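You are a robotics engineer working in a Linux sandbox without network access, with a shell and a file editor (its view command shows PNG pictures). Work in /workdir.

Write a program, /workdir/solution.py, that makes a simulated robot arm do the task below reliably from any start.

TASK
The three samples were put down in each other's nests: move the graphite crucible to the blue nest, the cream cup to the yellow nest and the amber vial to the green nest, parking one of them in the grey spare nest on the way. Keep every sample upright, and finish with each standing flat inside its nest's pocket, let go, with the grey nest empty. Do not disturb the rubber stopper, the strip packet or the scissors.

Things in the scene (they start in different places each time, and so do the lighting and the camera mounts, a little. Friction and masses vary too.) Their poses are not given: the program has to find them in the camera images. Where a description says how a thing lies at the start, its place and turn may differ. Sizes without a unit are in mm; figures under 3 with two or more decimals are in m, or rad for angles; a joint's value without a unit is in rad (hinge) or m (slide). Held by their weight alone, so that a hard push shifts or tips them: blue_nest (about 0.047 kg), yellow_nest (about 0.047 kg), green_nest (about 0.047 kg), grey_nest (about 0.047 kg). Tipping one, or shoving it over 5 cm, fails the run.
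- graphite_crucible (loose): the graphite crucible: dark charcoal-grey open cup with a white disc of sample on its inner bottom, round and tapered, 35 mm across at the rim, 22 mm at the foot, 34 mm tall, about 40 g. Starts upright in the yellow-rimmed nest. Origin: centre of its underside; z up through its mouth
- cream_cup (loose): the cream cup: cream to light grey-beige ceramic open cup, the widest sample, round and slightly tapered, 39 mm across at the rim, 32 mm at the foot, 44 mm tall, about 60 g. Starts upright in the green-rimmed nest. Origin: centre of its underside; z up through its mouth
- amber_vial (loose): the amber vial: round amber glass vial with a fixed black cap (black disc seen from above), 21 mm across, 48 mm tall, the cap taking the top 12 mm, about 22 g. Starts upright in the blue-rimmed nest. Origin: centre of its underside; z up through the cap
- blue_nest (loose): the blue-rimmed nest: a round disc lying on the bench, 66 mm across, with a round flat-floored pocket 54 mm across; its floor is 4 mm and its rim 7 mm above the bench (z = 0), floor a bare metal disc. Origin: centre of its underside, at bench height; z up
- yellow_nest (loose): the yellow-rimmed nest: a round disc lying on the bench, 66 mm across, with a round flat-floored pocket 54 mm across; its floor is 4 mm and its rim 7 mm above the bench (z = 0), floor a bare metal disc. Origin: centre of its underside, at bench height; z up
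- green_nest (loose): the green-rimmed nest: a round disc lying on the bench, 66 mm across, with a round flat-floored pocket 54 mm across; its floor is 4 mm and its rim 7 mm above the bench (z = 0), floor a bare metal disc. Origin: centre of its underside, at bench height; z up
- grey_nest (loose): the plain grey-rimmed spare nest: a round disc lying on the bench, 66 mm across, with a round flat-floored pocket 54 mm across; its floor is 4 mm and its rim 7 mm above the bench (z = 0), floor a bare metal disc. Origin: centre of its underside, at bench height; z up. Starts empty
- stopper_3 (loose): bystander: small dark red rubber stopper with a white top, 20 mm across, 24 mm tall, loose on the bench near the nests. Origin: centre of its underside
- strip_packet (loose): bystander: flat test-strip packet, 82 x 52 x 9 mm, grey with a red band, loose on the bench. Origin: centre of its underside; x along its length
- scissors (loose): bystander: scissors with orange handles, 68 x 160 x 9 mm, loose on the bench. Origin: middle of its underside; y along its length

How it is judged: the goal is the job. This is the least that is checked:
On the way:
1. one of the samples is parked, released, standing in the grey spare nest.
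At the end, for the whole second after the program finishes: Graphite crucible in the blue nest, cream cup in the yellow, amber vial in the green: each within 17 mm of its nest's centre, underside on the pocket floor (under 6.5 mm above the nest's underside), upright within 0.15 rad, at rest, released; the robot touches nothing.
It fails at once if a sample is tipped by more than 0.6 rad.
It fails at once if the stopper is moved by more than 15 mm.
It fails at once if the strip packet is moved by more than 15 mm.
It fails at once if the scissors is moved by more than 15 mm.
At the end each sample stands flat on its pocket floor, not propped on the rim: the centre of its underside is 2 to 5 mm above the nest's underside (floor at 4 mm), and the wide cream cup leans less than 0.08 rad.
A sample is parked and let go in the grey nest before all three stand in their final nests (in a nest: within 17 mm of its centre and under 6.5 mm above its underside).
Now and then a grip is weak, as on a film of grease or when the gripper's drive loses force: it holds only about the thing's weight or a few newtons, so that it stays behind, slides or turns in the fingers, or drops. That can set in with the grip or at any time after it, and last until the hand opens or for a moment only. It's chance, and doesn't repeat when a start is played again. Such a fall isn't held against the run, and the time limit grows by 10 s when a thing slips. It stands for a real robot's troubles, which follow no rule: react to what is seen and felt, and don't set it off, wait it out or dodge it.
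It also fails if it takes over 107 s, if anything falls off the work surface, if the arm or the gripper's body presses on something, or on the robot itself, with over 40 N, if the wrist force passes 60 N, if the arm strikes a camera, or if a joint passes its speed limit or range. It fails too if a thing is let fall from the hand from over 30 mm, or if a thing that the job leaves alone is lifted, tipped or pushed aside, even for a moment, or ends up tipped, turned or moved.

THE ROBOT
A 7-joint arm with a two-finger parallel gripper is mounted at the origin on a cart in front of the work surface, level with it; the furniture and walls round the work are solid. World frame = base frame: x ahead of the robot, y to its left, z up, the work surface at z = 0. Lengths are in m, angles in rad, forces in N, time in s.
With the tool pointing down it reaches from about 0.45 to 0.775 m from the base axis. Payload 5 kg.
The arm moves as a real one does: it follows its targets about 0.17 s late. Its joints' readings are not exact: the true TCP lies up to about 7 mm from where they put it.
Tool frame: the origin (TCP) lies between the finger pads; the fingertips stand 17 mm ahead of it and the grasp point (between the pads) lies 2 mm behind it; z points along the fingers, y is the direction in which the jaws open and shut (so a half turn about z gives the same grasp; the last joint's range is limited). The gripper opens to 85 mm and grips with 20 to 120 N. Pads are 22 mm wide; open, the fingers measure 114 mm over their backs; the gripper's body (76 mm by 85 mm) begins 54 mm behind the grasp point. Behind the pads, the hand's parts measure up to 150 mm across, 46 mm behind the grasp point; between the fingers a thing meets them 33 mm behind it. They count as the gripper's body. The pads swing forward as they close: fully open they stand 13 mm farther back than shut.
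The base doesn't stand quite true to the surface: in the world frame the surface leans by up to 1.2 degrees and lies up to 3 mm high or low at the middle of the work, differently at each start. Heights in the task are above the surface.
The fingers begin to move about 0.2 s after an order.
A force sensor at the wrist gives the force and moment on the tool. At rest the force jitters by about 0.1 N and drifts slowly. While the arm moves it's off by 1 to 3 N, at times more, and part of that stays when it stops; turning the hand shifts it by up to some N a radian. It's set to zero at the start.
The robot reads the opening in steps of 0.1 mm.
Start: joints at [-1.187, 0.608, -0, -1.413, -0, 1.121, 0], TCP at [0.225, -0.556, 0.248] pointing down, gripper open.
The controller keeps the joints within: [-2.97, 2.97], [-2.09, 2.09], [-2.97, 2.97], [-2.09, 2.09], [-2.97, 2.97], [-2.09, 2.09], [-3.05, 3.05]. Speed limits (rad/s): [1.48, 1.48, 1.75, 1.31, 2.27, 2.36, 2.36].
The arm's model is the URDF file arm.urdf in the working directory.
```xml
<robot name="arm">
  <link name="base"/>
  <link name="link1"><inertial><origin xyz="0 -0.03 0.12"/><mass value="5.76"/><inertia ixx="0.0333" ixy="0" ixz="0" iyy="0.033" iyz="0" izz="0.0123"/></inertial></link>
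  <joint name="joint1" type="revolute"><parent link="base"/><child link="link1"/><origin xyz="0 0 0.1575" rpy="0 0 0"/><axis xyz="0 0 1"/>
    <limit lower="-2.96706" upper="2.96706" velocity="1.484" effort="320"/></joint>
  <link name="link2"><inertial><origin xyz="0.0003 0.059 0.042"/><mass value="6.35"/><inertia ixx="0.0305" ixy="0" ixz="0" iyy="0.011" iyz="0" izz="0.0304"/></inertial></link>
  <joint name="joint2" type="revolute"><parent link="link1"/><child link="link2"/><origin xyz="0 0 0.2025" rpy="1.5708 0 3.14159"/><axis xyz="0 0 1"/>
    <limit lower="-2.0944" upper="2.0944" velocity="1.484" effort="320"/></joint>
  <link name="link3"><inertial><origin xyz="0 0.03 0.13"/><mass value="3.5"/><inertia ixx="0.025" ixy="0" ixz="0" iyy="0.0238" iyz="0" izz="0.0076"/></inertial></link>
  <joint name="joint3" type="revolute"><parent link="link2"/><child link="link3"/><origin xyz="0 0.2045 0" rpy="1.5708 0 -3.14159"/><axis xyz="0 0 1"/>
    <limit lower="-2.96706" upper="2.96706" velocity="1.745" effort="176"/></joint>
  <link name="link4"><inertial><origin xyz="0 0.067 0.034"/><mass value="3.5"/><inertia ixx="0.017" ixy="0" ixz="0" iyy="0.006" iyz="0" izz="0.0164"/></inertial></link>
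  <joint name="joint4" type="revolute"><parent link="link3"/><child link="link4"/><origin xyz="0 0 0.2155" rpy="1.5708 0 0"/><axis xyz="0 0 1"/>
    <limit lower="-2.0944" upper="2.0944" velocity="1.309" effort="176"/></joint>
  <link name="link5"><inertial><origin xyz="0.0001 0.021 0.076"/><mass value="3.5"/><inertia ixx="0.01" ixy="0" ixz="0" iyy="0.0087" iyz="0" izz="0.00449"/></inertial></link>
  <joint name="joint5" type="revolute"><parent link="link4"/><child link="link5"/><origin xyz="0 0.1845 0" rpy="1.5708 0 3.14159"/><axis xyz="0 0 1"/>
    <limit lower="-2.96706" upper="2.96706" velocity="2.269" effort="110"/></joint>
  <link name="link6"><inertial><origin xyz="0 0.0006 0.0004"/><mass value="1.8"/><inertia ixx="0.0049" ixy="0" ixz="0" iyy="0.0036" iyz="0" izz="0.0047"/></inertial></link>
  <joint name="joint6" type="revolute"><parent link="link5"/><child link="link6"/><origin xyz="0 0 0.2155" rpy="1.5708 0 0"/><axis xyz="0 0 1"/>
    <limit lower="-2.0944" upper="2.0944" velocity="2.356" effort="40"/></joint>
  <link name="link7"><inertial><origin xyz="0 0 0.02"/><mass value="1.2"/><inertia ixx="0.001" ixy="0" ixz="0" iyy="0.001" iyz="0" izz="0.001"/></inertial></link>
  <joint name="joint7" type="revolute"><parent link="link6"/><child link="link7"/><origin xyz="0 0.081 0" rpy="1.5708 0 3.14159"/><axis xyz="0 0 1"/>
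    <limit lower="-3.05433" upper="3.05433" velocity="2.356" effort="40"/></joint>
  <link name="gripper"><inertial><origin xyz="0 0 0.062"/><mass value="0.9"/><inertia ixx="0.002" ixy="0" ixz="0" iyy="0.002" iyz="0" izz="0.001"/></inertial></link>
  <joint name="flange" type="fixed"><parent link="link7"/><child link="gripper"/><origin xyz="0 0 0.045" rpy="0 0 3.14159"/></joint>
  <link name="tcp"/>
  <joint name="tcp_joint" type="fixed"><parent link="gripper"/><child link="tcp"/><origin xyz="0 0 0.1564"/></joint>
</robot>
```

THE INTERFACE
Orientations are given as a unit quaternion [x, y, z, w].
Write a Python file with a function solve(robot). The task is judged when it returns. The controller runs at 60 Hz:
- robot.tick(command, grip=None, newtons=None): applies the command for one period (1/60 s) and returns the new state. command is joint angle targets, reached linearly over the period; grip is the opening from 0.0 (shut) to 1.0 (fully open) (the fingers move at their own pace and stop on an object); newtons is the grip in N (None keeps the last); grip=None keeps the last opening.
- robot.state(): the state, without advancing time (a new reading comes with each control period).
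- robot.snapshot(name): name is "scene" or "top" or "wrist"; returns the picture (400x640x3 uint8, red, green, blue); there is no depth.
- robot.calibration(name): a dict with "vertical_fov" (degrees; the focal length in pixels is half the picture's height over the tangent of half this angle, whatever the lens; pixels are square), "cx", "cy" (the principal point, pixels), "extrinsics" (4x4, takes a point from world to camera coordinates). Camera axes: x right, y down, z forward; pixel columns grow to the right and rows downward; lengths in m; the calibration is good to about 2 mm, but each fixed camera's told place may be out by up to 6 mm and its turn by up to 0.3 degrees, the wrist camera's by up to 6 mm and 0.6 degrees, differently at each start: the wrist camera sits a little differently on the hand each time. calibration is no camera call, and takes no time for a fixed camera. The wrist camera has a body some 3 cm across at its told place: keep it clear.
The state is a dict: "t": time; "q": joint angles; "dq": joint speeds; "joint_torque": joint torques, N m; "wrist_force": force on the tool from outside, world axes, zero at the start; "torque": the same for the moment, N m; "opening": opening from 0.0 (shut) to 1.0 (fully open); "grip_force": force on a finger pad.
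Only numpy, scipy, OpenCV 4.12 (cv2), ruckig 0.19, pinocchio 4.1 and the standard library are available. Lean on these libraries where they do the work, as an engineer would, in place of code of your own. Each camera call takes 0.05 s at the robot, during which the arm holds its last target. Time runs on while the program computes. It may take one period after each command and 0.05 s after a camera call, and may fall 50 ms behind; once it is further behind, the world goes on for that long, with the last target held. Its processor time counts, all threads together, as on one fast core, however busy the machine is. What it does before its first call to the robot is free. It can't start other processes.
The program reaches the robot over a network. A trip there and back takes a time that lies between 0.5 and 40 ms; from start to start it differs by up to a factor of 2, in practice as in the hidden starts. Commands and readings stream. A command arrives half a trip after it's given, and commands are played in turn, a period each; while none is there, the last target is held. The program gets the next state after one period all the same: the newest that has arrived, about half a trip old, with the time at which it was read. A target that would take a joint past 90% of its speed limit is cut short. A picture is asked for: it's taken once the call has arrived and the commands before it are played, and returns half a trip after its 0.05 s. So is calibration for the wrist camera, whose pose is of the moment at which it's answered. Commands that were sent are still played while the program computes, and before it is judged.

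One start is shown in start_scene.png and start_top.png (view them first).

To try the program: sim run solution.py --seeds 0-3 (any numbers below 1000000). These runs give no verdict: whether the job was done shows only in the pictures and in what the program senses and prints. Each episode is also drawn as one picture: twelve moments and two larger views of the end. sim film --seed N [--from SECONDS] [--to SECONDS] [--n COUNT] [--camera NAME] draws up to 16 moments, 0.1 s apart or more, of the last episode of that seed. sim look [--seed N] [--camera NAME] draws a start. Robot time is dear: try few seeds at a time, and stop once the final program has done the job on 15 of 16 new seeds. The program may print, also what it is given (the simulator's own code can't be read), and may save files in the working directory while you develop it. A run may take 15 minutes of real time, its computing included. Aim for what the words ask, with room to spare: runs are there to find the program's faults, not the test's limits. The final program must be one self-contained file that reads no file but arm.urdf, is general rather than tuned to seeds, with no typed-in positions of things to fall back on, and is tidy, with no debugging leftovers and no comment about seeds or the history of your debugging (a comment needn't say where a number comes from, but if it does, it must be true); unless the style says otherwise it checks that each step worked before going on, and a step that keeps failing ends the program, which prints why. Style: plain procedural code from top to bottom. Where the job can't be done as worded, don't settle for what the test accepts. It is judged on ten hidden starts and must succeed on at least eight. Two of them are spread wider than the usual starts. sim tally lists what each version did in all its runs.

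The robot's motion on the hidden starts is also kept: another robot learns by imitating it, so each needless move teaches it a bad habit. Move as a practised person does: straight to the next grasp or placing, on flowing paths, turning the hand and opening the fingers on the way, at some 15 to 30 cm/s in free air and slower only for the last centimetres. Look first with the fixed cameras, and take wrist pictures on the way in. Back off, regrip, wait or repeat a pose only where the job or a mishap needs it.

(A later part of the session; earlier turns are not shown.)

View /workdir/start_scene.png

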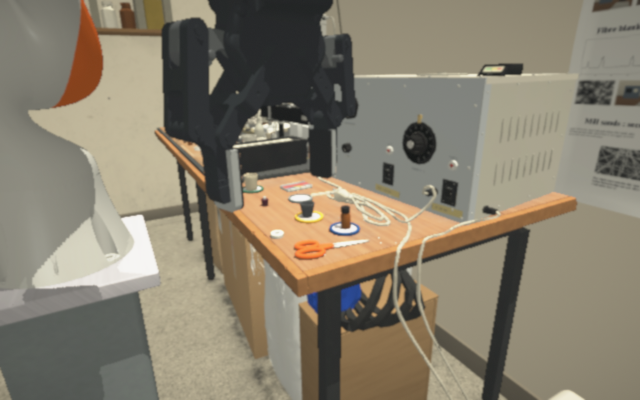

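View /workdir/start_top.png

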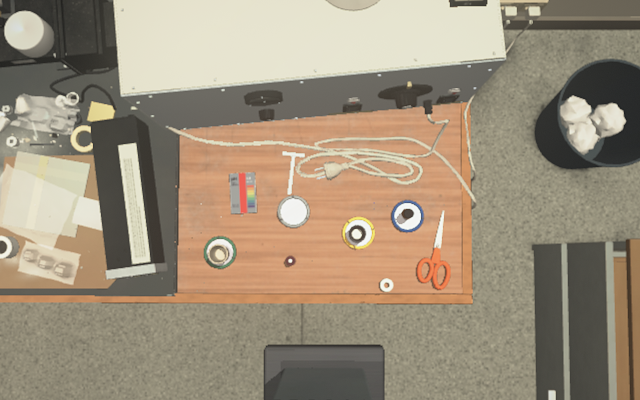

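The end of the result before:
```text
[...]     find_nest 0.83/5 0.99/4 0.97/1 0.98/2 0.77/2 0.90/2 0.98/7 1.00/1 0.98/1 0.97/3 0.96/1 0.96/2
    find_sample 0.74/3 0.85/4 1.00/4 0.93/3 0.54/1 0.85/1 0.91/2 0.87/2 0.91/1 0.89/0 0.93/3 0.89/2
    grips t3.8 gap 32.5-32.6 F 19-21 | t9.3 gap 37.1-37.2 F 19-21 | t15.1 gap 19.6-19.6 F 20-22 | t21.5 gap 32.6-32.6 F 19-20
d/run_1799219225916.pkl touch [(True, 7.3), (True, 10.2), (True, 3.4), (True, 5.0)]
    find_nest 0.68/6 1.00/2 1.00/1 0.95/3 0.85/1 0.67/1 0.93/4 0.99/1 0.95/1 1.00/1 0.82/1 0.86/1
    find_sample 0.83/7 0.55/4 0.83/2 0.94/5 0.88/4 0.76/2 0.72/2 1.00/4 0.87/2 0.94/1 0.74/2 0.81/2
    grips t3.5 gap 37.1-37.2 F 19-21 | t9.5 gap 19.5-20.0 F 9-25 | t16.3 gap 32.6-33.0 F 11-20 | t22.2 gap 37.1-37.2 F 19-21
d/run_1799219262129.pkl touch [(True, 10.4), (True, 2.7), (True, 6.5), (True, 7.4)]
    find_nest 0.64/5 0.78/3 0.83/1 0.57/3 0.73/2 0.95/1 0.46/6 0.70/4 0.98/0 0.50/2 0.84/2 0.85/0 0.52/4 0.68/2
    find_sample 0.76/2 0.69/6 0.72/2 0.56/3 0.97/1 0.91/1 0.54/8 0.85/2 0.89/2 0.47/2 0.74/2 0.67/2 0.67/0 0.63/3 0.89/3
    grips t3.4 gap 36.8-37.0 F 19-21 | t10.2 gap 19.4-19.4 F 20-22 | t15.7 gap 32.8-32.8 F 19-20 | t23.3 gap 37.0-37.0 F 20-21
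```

```bash
cd /workdir; python rep.py d/run_1799219262129.pkl; cp m.png m3.png; python rep.py d/run_1799219150818.pkl; cp m.png m2.png; python rep.py d/run_1799219180971.pkl 10 18 | head -34
```

View /workdir/m.png

View /workdir/p.png

View /workdir/m2.png

View /workdir/m3.png

```text
d/run_1799219262129.pkl
0.13 pad_outline [] [ 0.9 -5.7 -4. ] [ 0.9 -5.7 -4. ] 1.00
2.63 find_nest ['green', 'cup'] [513.1 -49.8  -2.7] [-1.1  3.9 -2.7] 0.64
2.63 find_sample ['cup'] [511.1 -50.6   1.2] [-2.1 -0.8 -0.1] 0.76
5.42 find_sample ['cup'] [ 603.7 -168.6   32.4] [ 0.   1.  -6.1] 0.69
5.42 find_nest ['grey', 'cup'] [ 611.9 -181.4   -3. ] [ 1.6 -3.  -0.3] 0.78
7.89 find_nest ['grey', 'cup'] [ 611.6 -181.3   -4. ] [-0.3  0.1 -1. ] 0.83
7.89 find_sample ['cup'] [ 609.8 -181.9   -0.4] [-2.2  0.5 -0.4] 0.72
9.57 find_nest ['blue', 'vial'] [531.7  51.6  -1. ] [-2.2  1.5  1.7] 0.57
9.57 find_sample ['vial'] [534.2  52.5   3. ] [ 2.5  1.  -0.1] 0.56
11.96 find_sample ['vial'] [515.8 -38.2  39.1] [-0.  -0.2 -1.1] 0.97
11.96 find_nest ['green', 'vial'] [511.8 -51.5  -2.9] [-1.3 -1.7 -0.2] 0.73
13.38 find_nest ['green', 'vial'] [511.8 -50.7  -2.8] [-0.   0.8  0.2] 0.95
13.38 find_sample ['vial'] [511.5 -51.6   1.2] [-0.3 -0.9  0. ] 0.91
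15.03 find_nest ['yellow', 'crucible'] [442.5 166.8  -0.7] [-2.2 -5.5  2. ] 0.46
15.03 find_sample ['crucible'] [446.1 174.    3.2] [ 3.7  7.1 -0.1] 0.54
17.64 find_sample ['crucible'] [524.3  62.5  38.3] [-0.3  0.5 -2.3] 0.85
17.64 find_nest ['blue', 'crucible'] [532.3  47.7  -1. ] [ 0.6 -3.8 -0. ] 0.70
19.61 find_nest ['blue', 'crucible'] [532.3  47.6  -1.4] [ 0.  -0.1 -0.4] 0.98
19.61 find_sample ['crucible'] [531.3  47.3   2.2] [-1.5 -0.  -0.4] 0.89
21.29 find_nest ['grey', 'cup'] [ 612.4 -182.9   -3.8] [ 0.8 -1.6  0.1] 0.50
21.29 find_sample ['cup'] [ 609.8 -181.7   -0.3] [-0.3  2.2 -0.1] 0.47
22.26 find_sample ['cup'] [ 610.9 -181.5   -2.3] [ 1.6  0.7 -0.5] 0.74
22.26 find_nest ['grey', 'cup'] [ 612.5 -180.9   -4. ] [ 0.1  2.  -0.2] 0.84
22.26 find_sample ['cup'] [ 610.8 -181.5   -2.4] [ 0.9 -1.7  0.1] 0.67
22.35 find_nest ['grey', 'cup'] [ 612.6 -181.    -4.2] [ 0.  -0.  -0.2] 0.85
22.35 find_sample ['cup'] [ 610.9 -181.5   -2.6] [0.2 0.3 0. ] 0.67
26.42 find_sample ['cup'] [448.4 157.9  65.5] [ 0.5  1.5 -3. ] 0.63
26.42 find_nest ['yellow', 'cup'] [441.  170.2  -0.1] [-1.4  3.4  0.6] 0.52
28.65 find_nest ['yellow', 'cup'] [441.3 167.7  -0.1] [ 0.3 -2.5  0. ] 0.68
28.65 find_sample ['cup'] [440.  169.3   3.6] [-1.1  2.9 -0.3] 0.89
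[(7.4833, 'touch', True, np.float64(10.4)), (12.9583, 'touch', True, np.float64(2.7)), (19.1917, 'touch', True, np.float64(6.5)), (28.2333, 'touch', True, np.float64(7.4))]
d/run_1799219150818.pkl
0.18 pad_outline [] [-4.7  1.4  1. ] [-4.7  1.4  1. ] 0.90
2.95 find_nest ['green', 'cup'] [613.8 -16.3  -1.7] [ 5.9  8.4 -1.7] 0.59
2.95 find_sample ['cup'] [615.8 -15.5   2.3] [ 2.   0.8 -0.1] 0.67
5.73 find_sample ['cup'] [ 507.8 -120.6   34.2] [ 0.8  0.6 -5.3] 0.65
5.73 find_nest ['grey', 'cup'] [ 498.2 -130.1   -2.4] [-0.1 -1.  -0.8] 0.96
7.84 find_nest ['grey', 'cup'] [ 498.8 -130.2   -2.5] [ 0.6 -0.2 -0.1] 0.95
7.84 find_sample ['cup'] [ 496.9 -130.     1.1] [-1.5  0.6 -0.4] 0.74
9.17 find_nest ['blue', 'vial'] [469.3   3.   -1.4] [-1.8 -1.4  0.3] 0.60
9.17 find_sample ['vial'] [471.6   1.5   2.4] [ 2.3 -1.4 -0.2] 0.41
10.12 find_sample ['vial'] [472.6   0.5   0.4] [ 1.5 -3.8 -0.2] 0.98
10.12 find_nest ['blue', 'vial'] [469.3   2.2  -2.1] [ 0.  -0.7 -0.7] 1.00
10.12 find_sample ['vial'] [472.4   0.5  -0.4] [ 1.3  1.  -0.1] 0.94
10.32 find_nest ['blue', 'vial'] [469.5   2.2  -2.6] [ 0.2  0.  -0.5] 1.00
10.32 find_sample ['vial'] [472.7   0.6  -1. ] [ 1.1  0.1 -0.1] 0.96
13.05 find_sample ['vial'] [604.8 -13.6  36.3] [ 3.1  1.2 -3.2] 0.86
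13.05 find_nest ['green', 'vial'] [613.7 -18.1  -1.9] [-0.2 -1.9 -0.3] 0.71
15.19 find_nest ['green', 'vial'] [613.4 -18.8  -2. ] [-0.2 -0.7 -0.1] 0.82
15.19 find_sample ['vial'] [611.2 -19.2   1.6] [ 0.2  0.9 -0.4] 0.57
16.83 find_nest ['yellow', 'crucible'] [500.2 180.1  -1.8] [-2.9 -4.1 -0.2] 0.51
16.83 find_sample ['crucible'] [498.2 180.9   2.1] [-2.   0.9 -0. ] 0.61
19.64 find_sample ['crucible'] [474.1  16.   32.1] [ 2.3  1.4 -7.4] 0.65
19.64 find_nest ['blue', 'crucible'] [469.5   1.2  -2.9] [ 0.  -1.1 -0.3] 0.79
21.89 find_nest ['blue', 'crucible'] [469.9   1.   -3.3] [ 0.4 -0.2 -0.4] 0.98
21.89 find_sample ['crucible'] [468.4   0.6   0.4] [ 0.4  0.8 -0.4] 0.80
23.21 find_nest ['grey', 'cup'] [ 498.5 -130.3   -2.3] [-0.3 -0.1  0.2] 0.77
23.21 find_sample ['cup'] [ 496.6 -131.7    1.2] [ 0.5 -1.5 -0.1] 0.63
26.59 find_sample ['cup'] [501.4 170.7  49.2] [ 1.1  1.7 -4.2] 0.55
26.59 find_nest ['yellow', 'cup'] [499.6 182.3  -1.9] [-0.6  2.3 -0. ] 0.74
29.03 find_nest ['yellow', 'cup'] [500.2 180.8  -3. ] [ 0.6 -1.6 -1.1] 0.90
29.03 find_sample ['cup'] [498.8 181.2   0.4] [-0.7  1.8 -0.6] 0.81
[(7.4333, 'touch', True, np.float64(7.4)), (14.7833, 'touch', True, np.float64(8.0)), (21.475, 'touch', True, np.float64(8.2)), (28.625, 'touch', True, np.float64(9.8))]
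d/run_1799219180971.pkl
0.12 pad_outline [] [-0.3  2.3 -2. ] [-0.3  2.3 -2. ] 1.00
3.22 find_nest ['green', 'cup'] [436.3 157.5  -0.7] [-13.7   0.8  -0.7] 0.88
3.22 find_sample ['cup'] [435.5 156.8   3.1] [-0.8 -0.7 -0.2] 0.65
6.92 find_sample ['cup'] [ 577.2 -156.4   65.5] [ 3.3  0.4 -3.2] 0.65
6.92 find_nest ['grey', 'cup'] [ 584.  -164.6   -0.9] [ 5.5  3.  -0.2] 0.97
8.93 find_nest ['grey', 'cup'] [ 584.8 -165.5   -1.1] [ 0.8 -0.9 -0.2] 0.90
8.93 find_sample ['cup'] [ 583.9 -164.5    2.2] [ 1.9  1.3 -0.7] 0.65
10.59 find_nest ['blue', 'vial'] [437.7  18.6   0.2] [ 2.  -0.4  0.9] 0.95
10.59 find_sample ['vial'] [440.9  19.9   4.1] [ 3.2  1.3 -0.1] 0.96
13.45 find_sample ['vial'] [439.9  22.6   2.3] [-0.5 -0.3  0.1] 0.98
13.45 find_nest ['blue', 'vial'] [436.8  19.1  -0.2] [-0.8  0.5 -0.3] 1.00
13.45 find_sample ['vial'] [439.9  22.8   2. ] [ 1.3 -0.8  0. ] 0.93
13.52 find_nest ['blue', 'vial'] [436.8  19.1  -0.3] [-0.   0.  -0.1] 1.00
13.52 find_sample ['vial'] [439.9  22.8   1.9] [ 0.5 -0.3  0. ] 0.94
16.33 find_sample ['vial'] [438.3 147.   40.3] [ 1.5  1.  -0.2] 0.89
16.33 find_nest ['green', 'vial'] [436.8 158.4  -0.9] [ 0.5  0.9 -0.2] 1.00
18.00 find_nest ['green', 'vial'] [437.3 158.2  -1.1] [ 0.6 -0.1 -0.2] 0.93
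18.00 find_sample ['vial'] [437.7 158.5   2.8] [ 0.3  0.3 -0.2] 0.94
19.85 find_nest ['yellow', 'crucible'] [635.5 -45.6  -0.6] [2.6 3.  0.1] 0.35
19.85 find_sample ['crucible'] [641.5 -47.2   3.3] [ 6.  -1.6 -0.1] 0.67
22.80 find_sample ['crucible'] [450.5  16.6  37.5] [ 2.4  1.  -3.4] 0.93
22.80 find_nest ['blue', 'crucible'] [437.4  19.   -0.2] [ 0.5 -0.1  0.1] 1.00
24.55 find_nest ['blue', 'crucible'] [437.8  18.7  -0.2] [ 0.4 -0.3  0. ] 0.95
24.55 find_sample ['crucible'] [437.3  18.9   3.3] [ 1.6  1.1 -0.5] 1.00
26.22 find_nest ['grey', 'cup'] [ 584.1 -165.2   -1.2] [-0.7  0.3 -0.1] 0.91
26.22 find_sample ['cup'] [ 583.2 -164.6    2. ] [ 0.8 -0.2 -0.1] 0.64
28.75 find_sample ['cup'] [632.9 -55.3  38.8] [ 1.7  0.5 -1.7] 0.69
28.75 find_nest ['yellow', 'cup'] [636.5 -45.4  -0.5] [1.  0.2 0.1] 0.53
30.55 find_nest ['yellow', 'cup'] [636.9 -45.8  -1.2] [ 0.4 -0.4 -0.7] 0.52
30.55 find_sample ['cup'] [635.1 -45.6   2.3] [-1.8  0.2 -0.4] 0.31
31.69 find_sample ['cup'] [639.5 -45.1   0.6] [ 3.   0.3 -0.2] 0.56
31.69 find_sample ['cup'] [645.8 -40.9   0.8] [-20.8   4.5   0.1] 0.37
31.69 find_sample ['cup'] [642.5 -37.5   0.6] [ -9.  -18.   -0.2] 0.33
```

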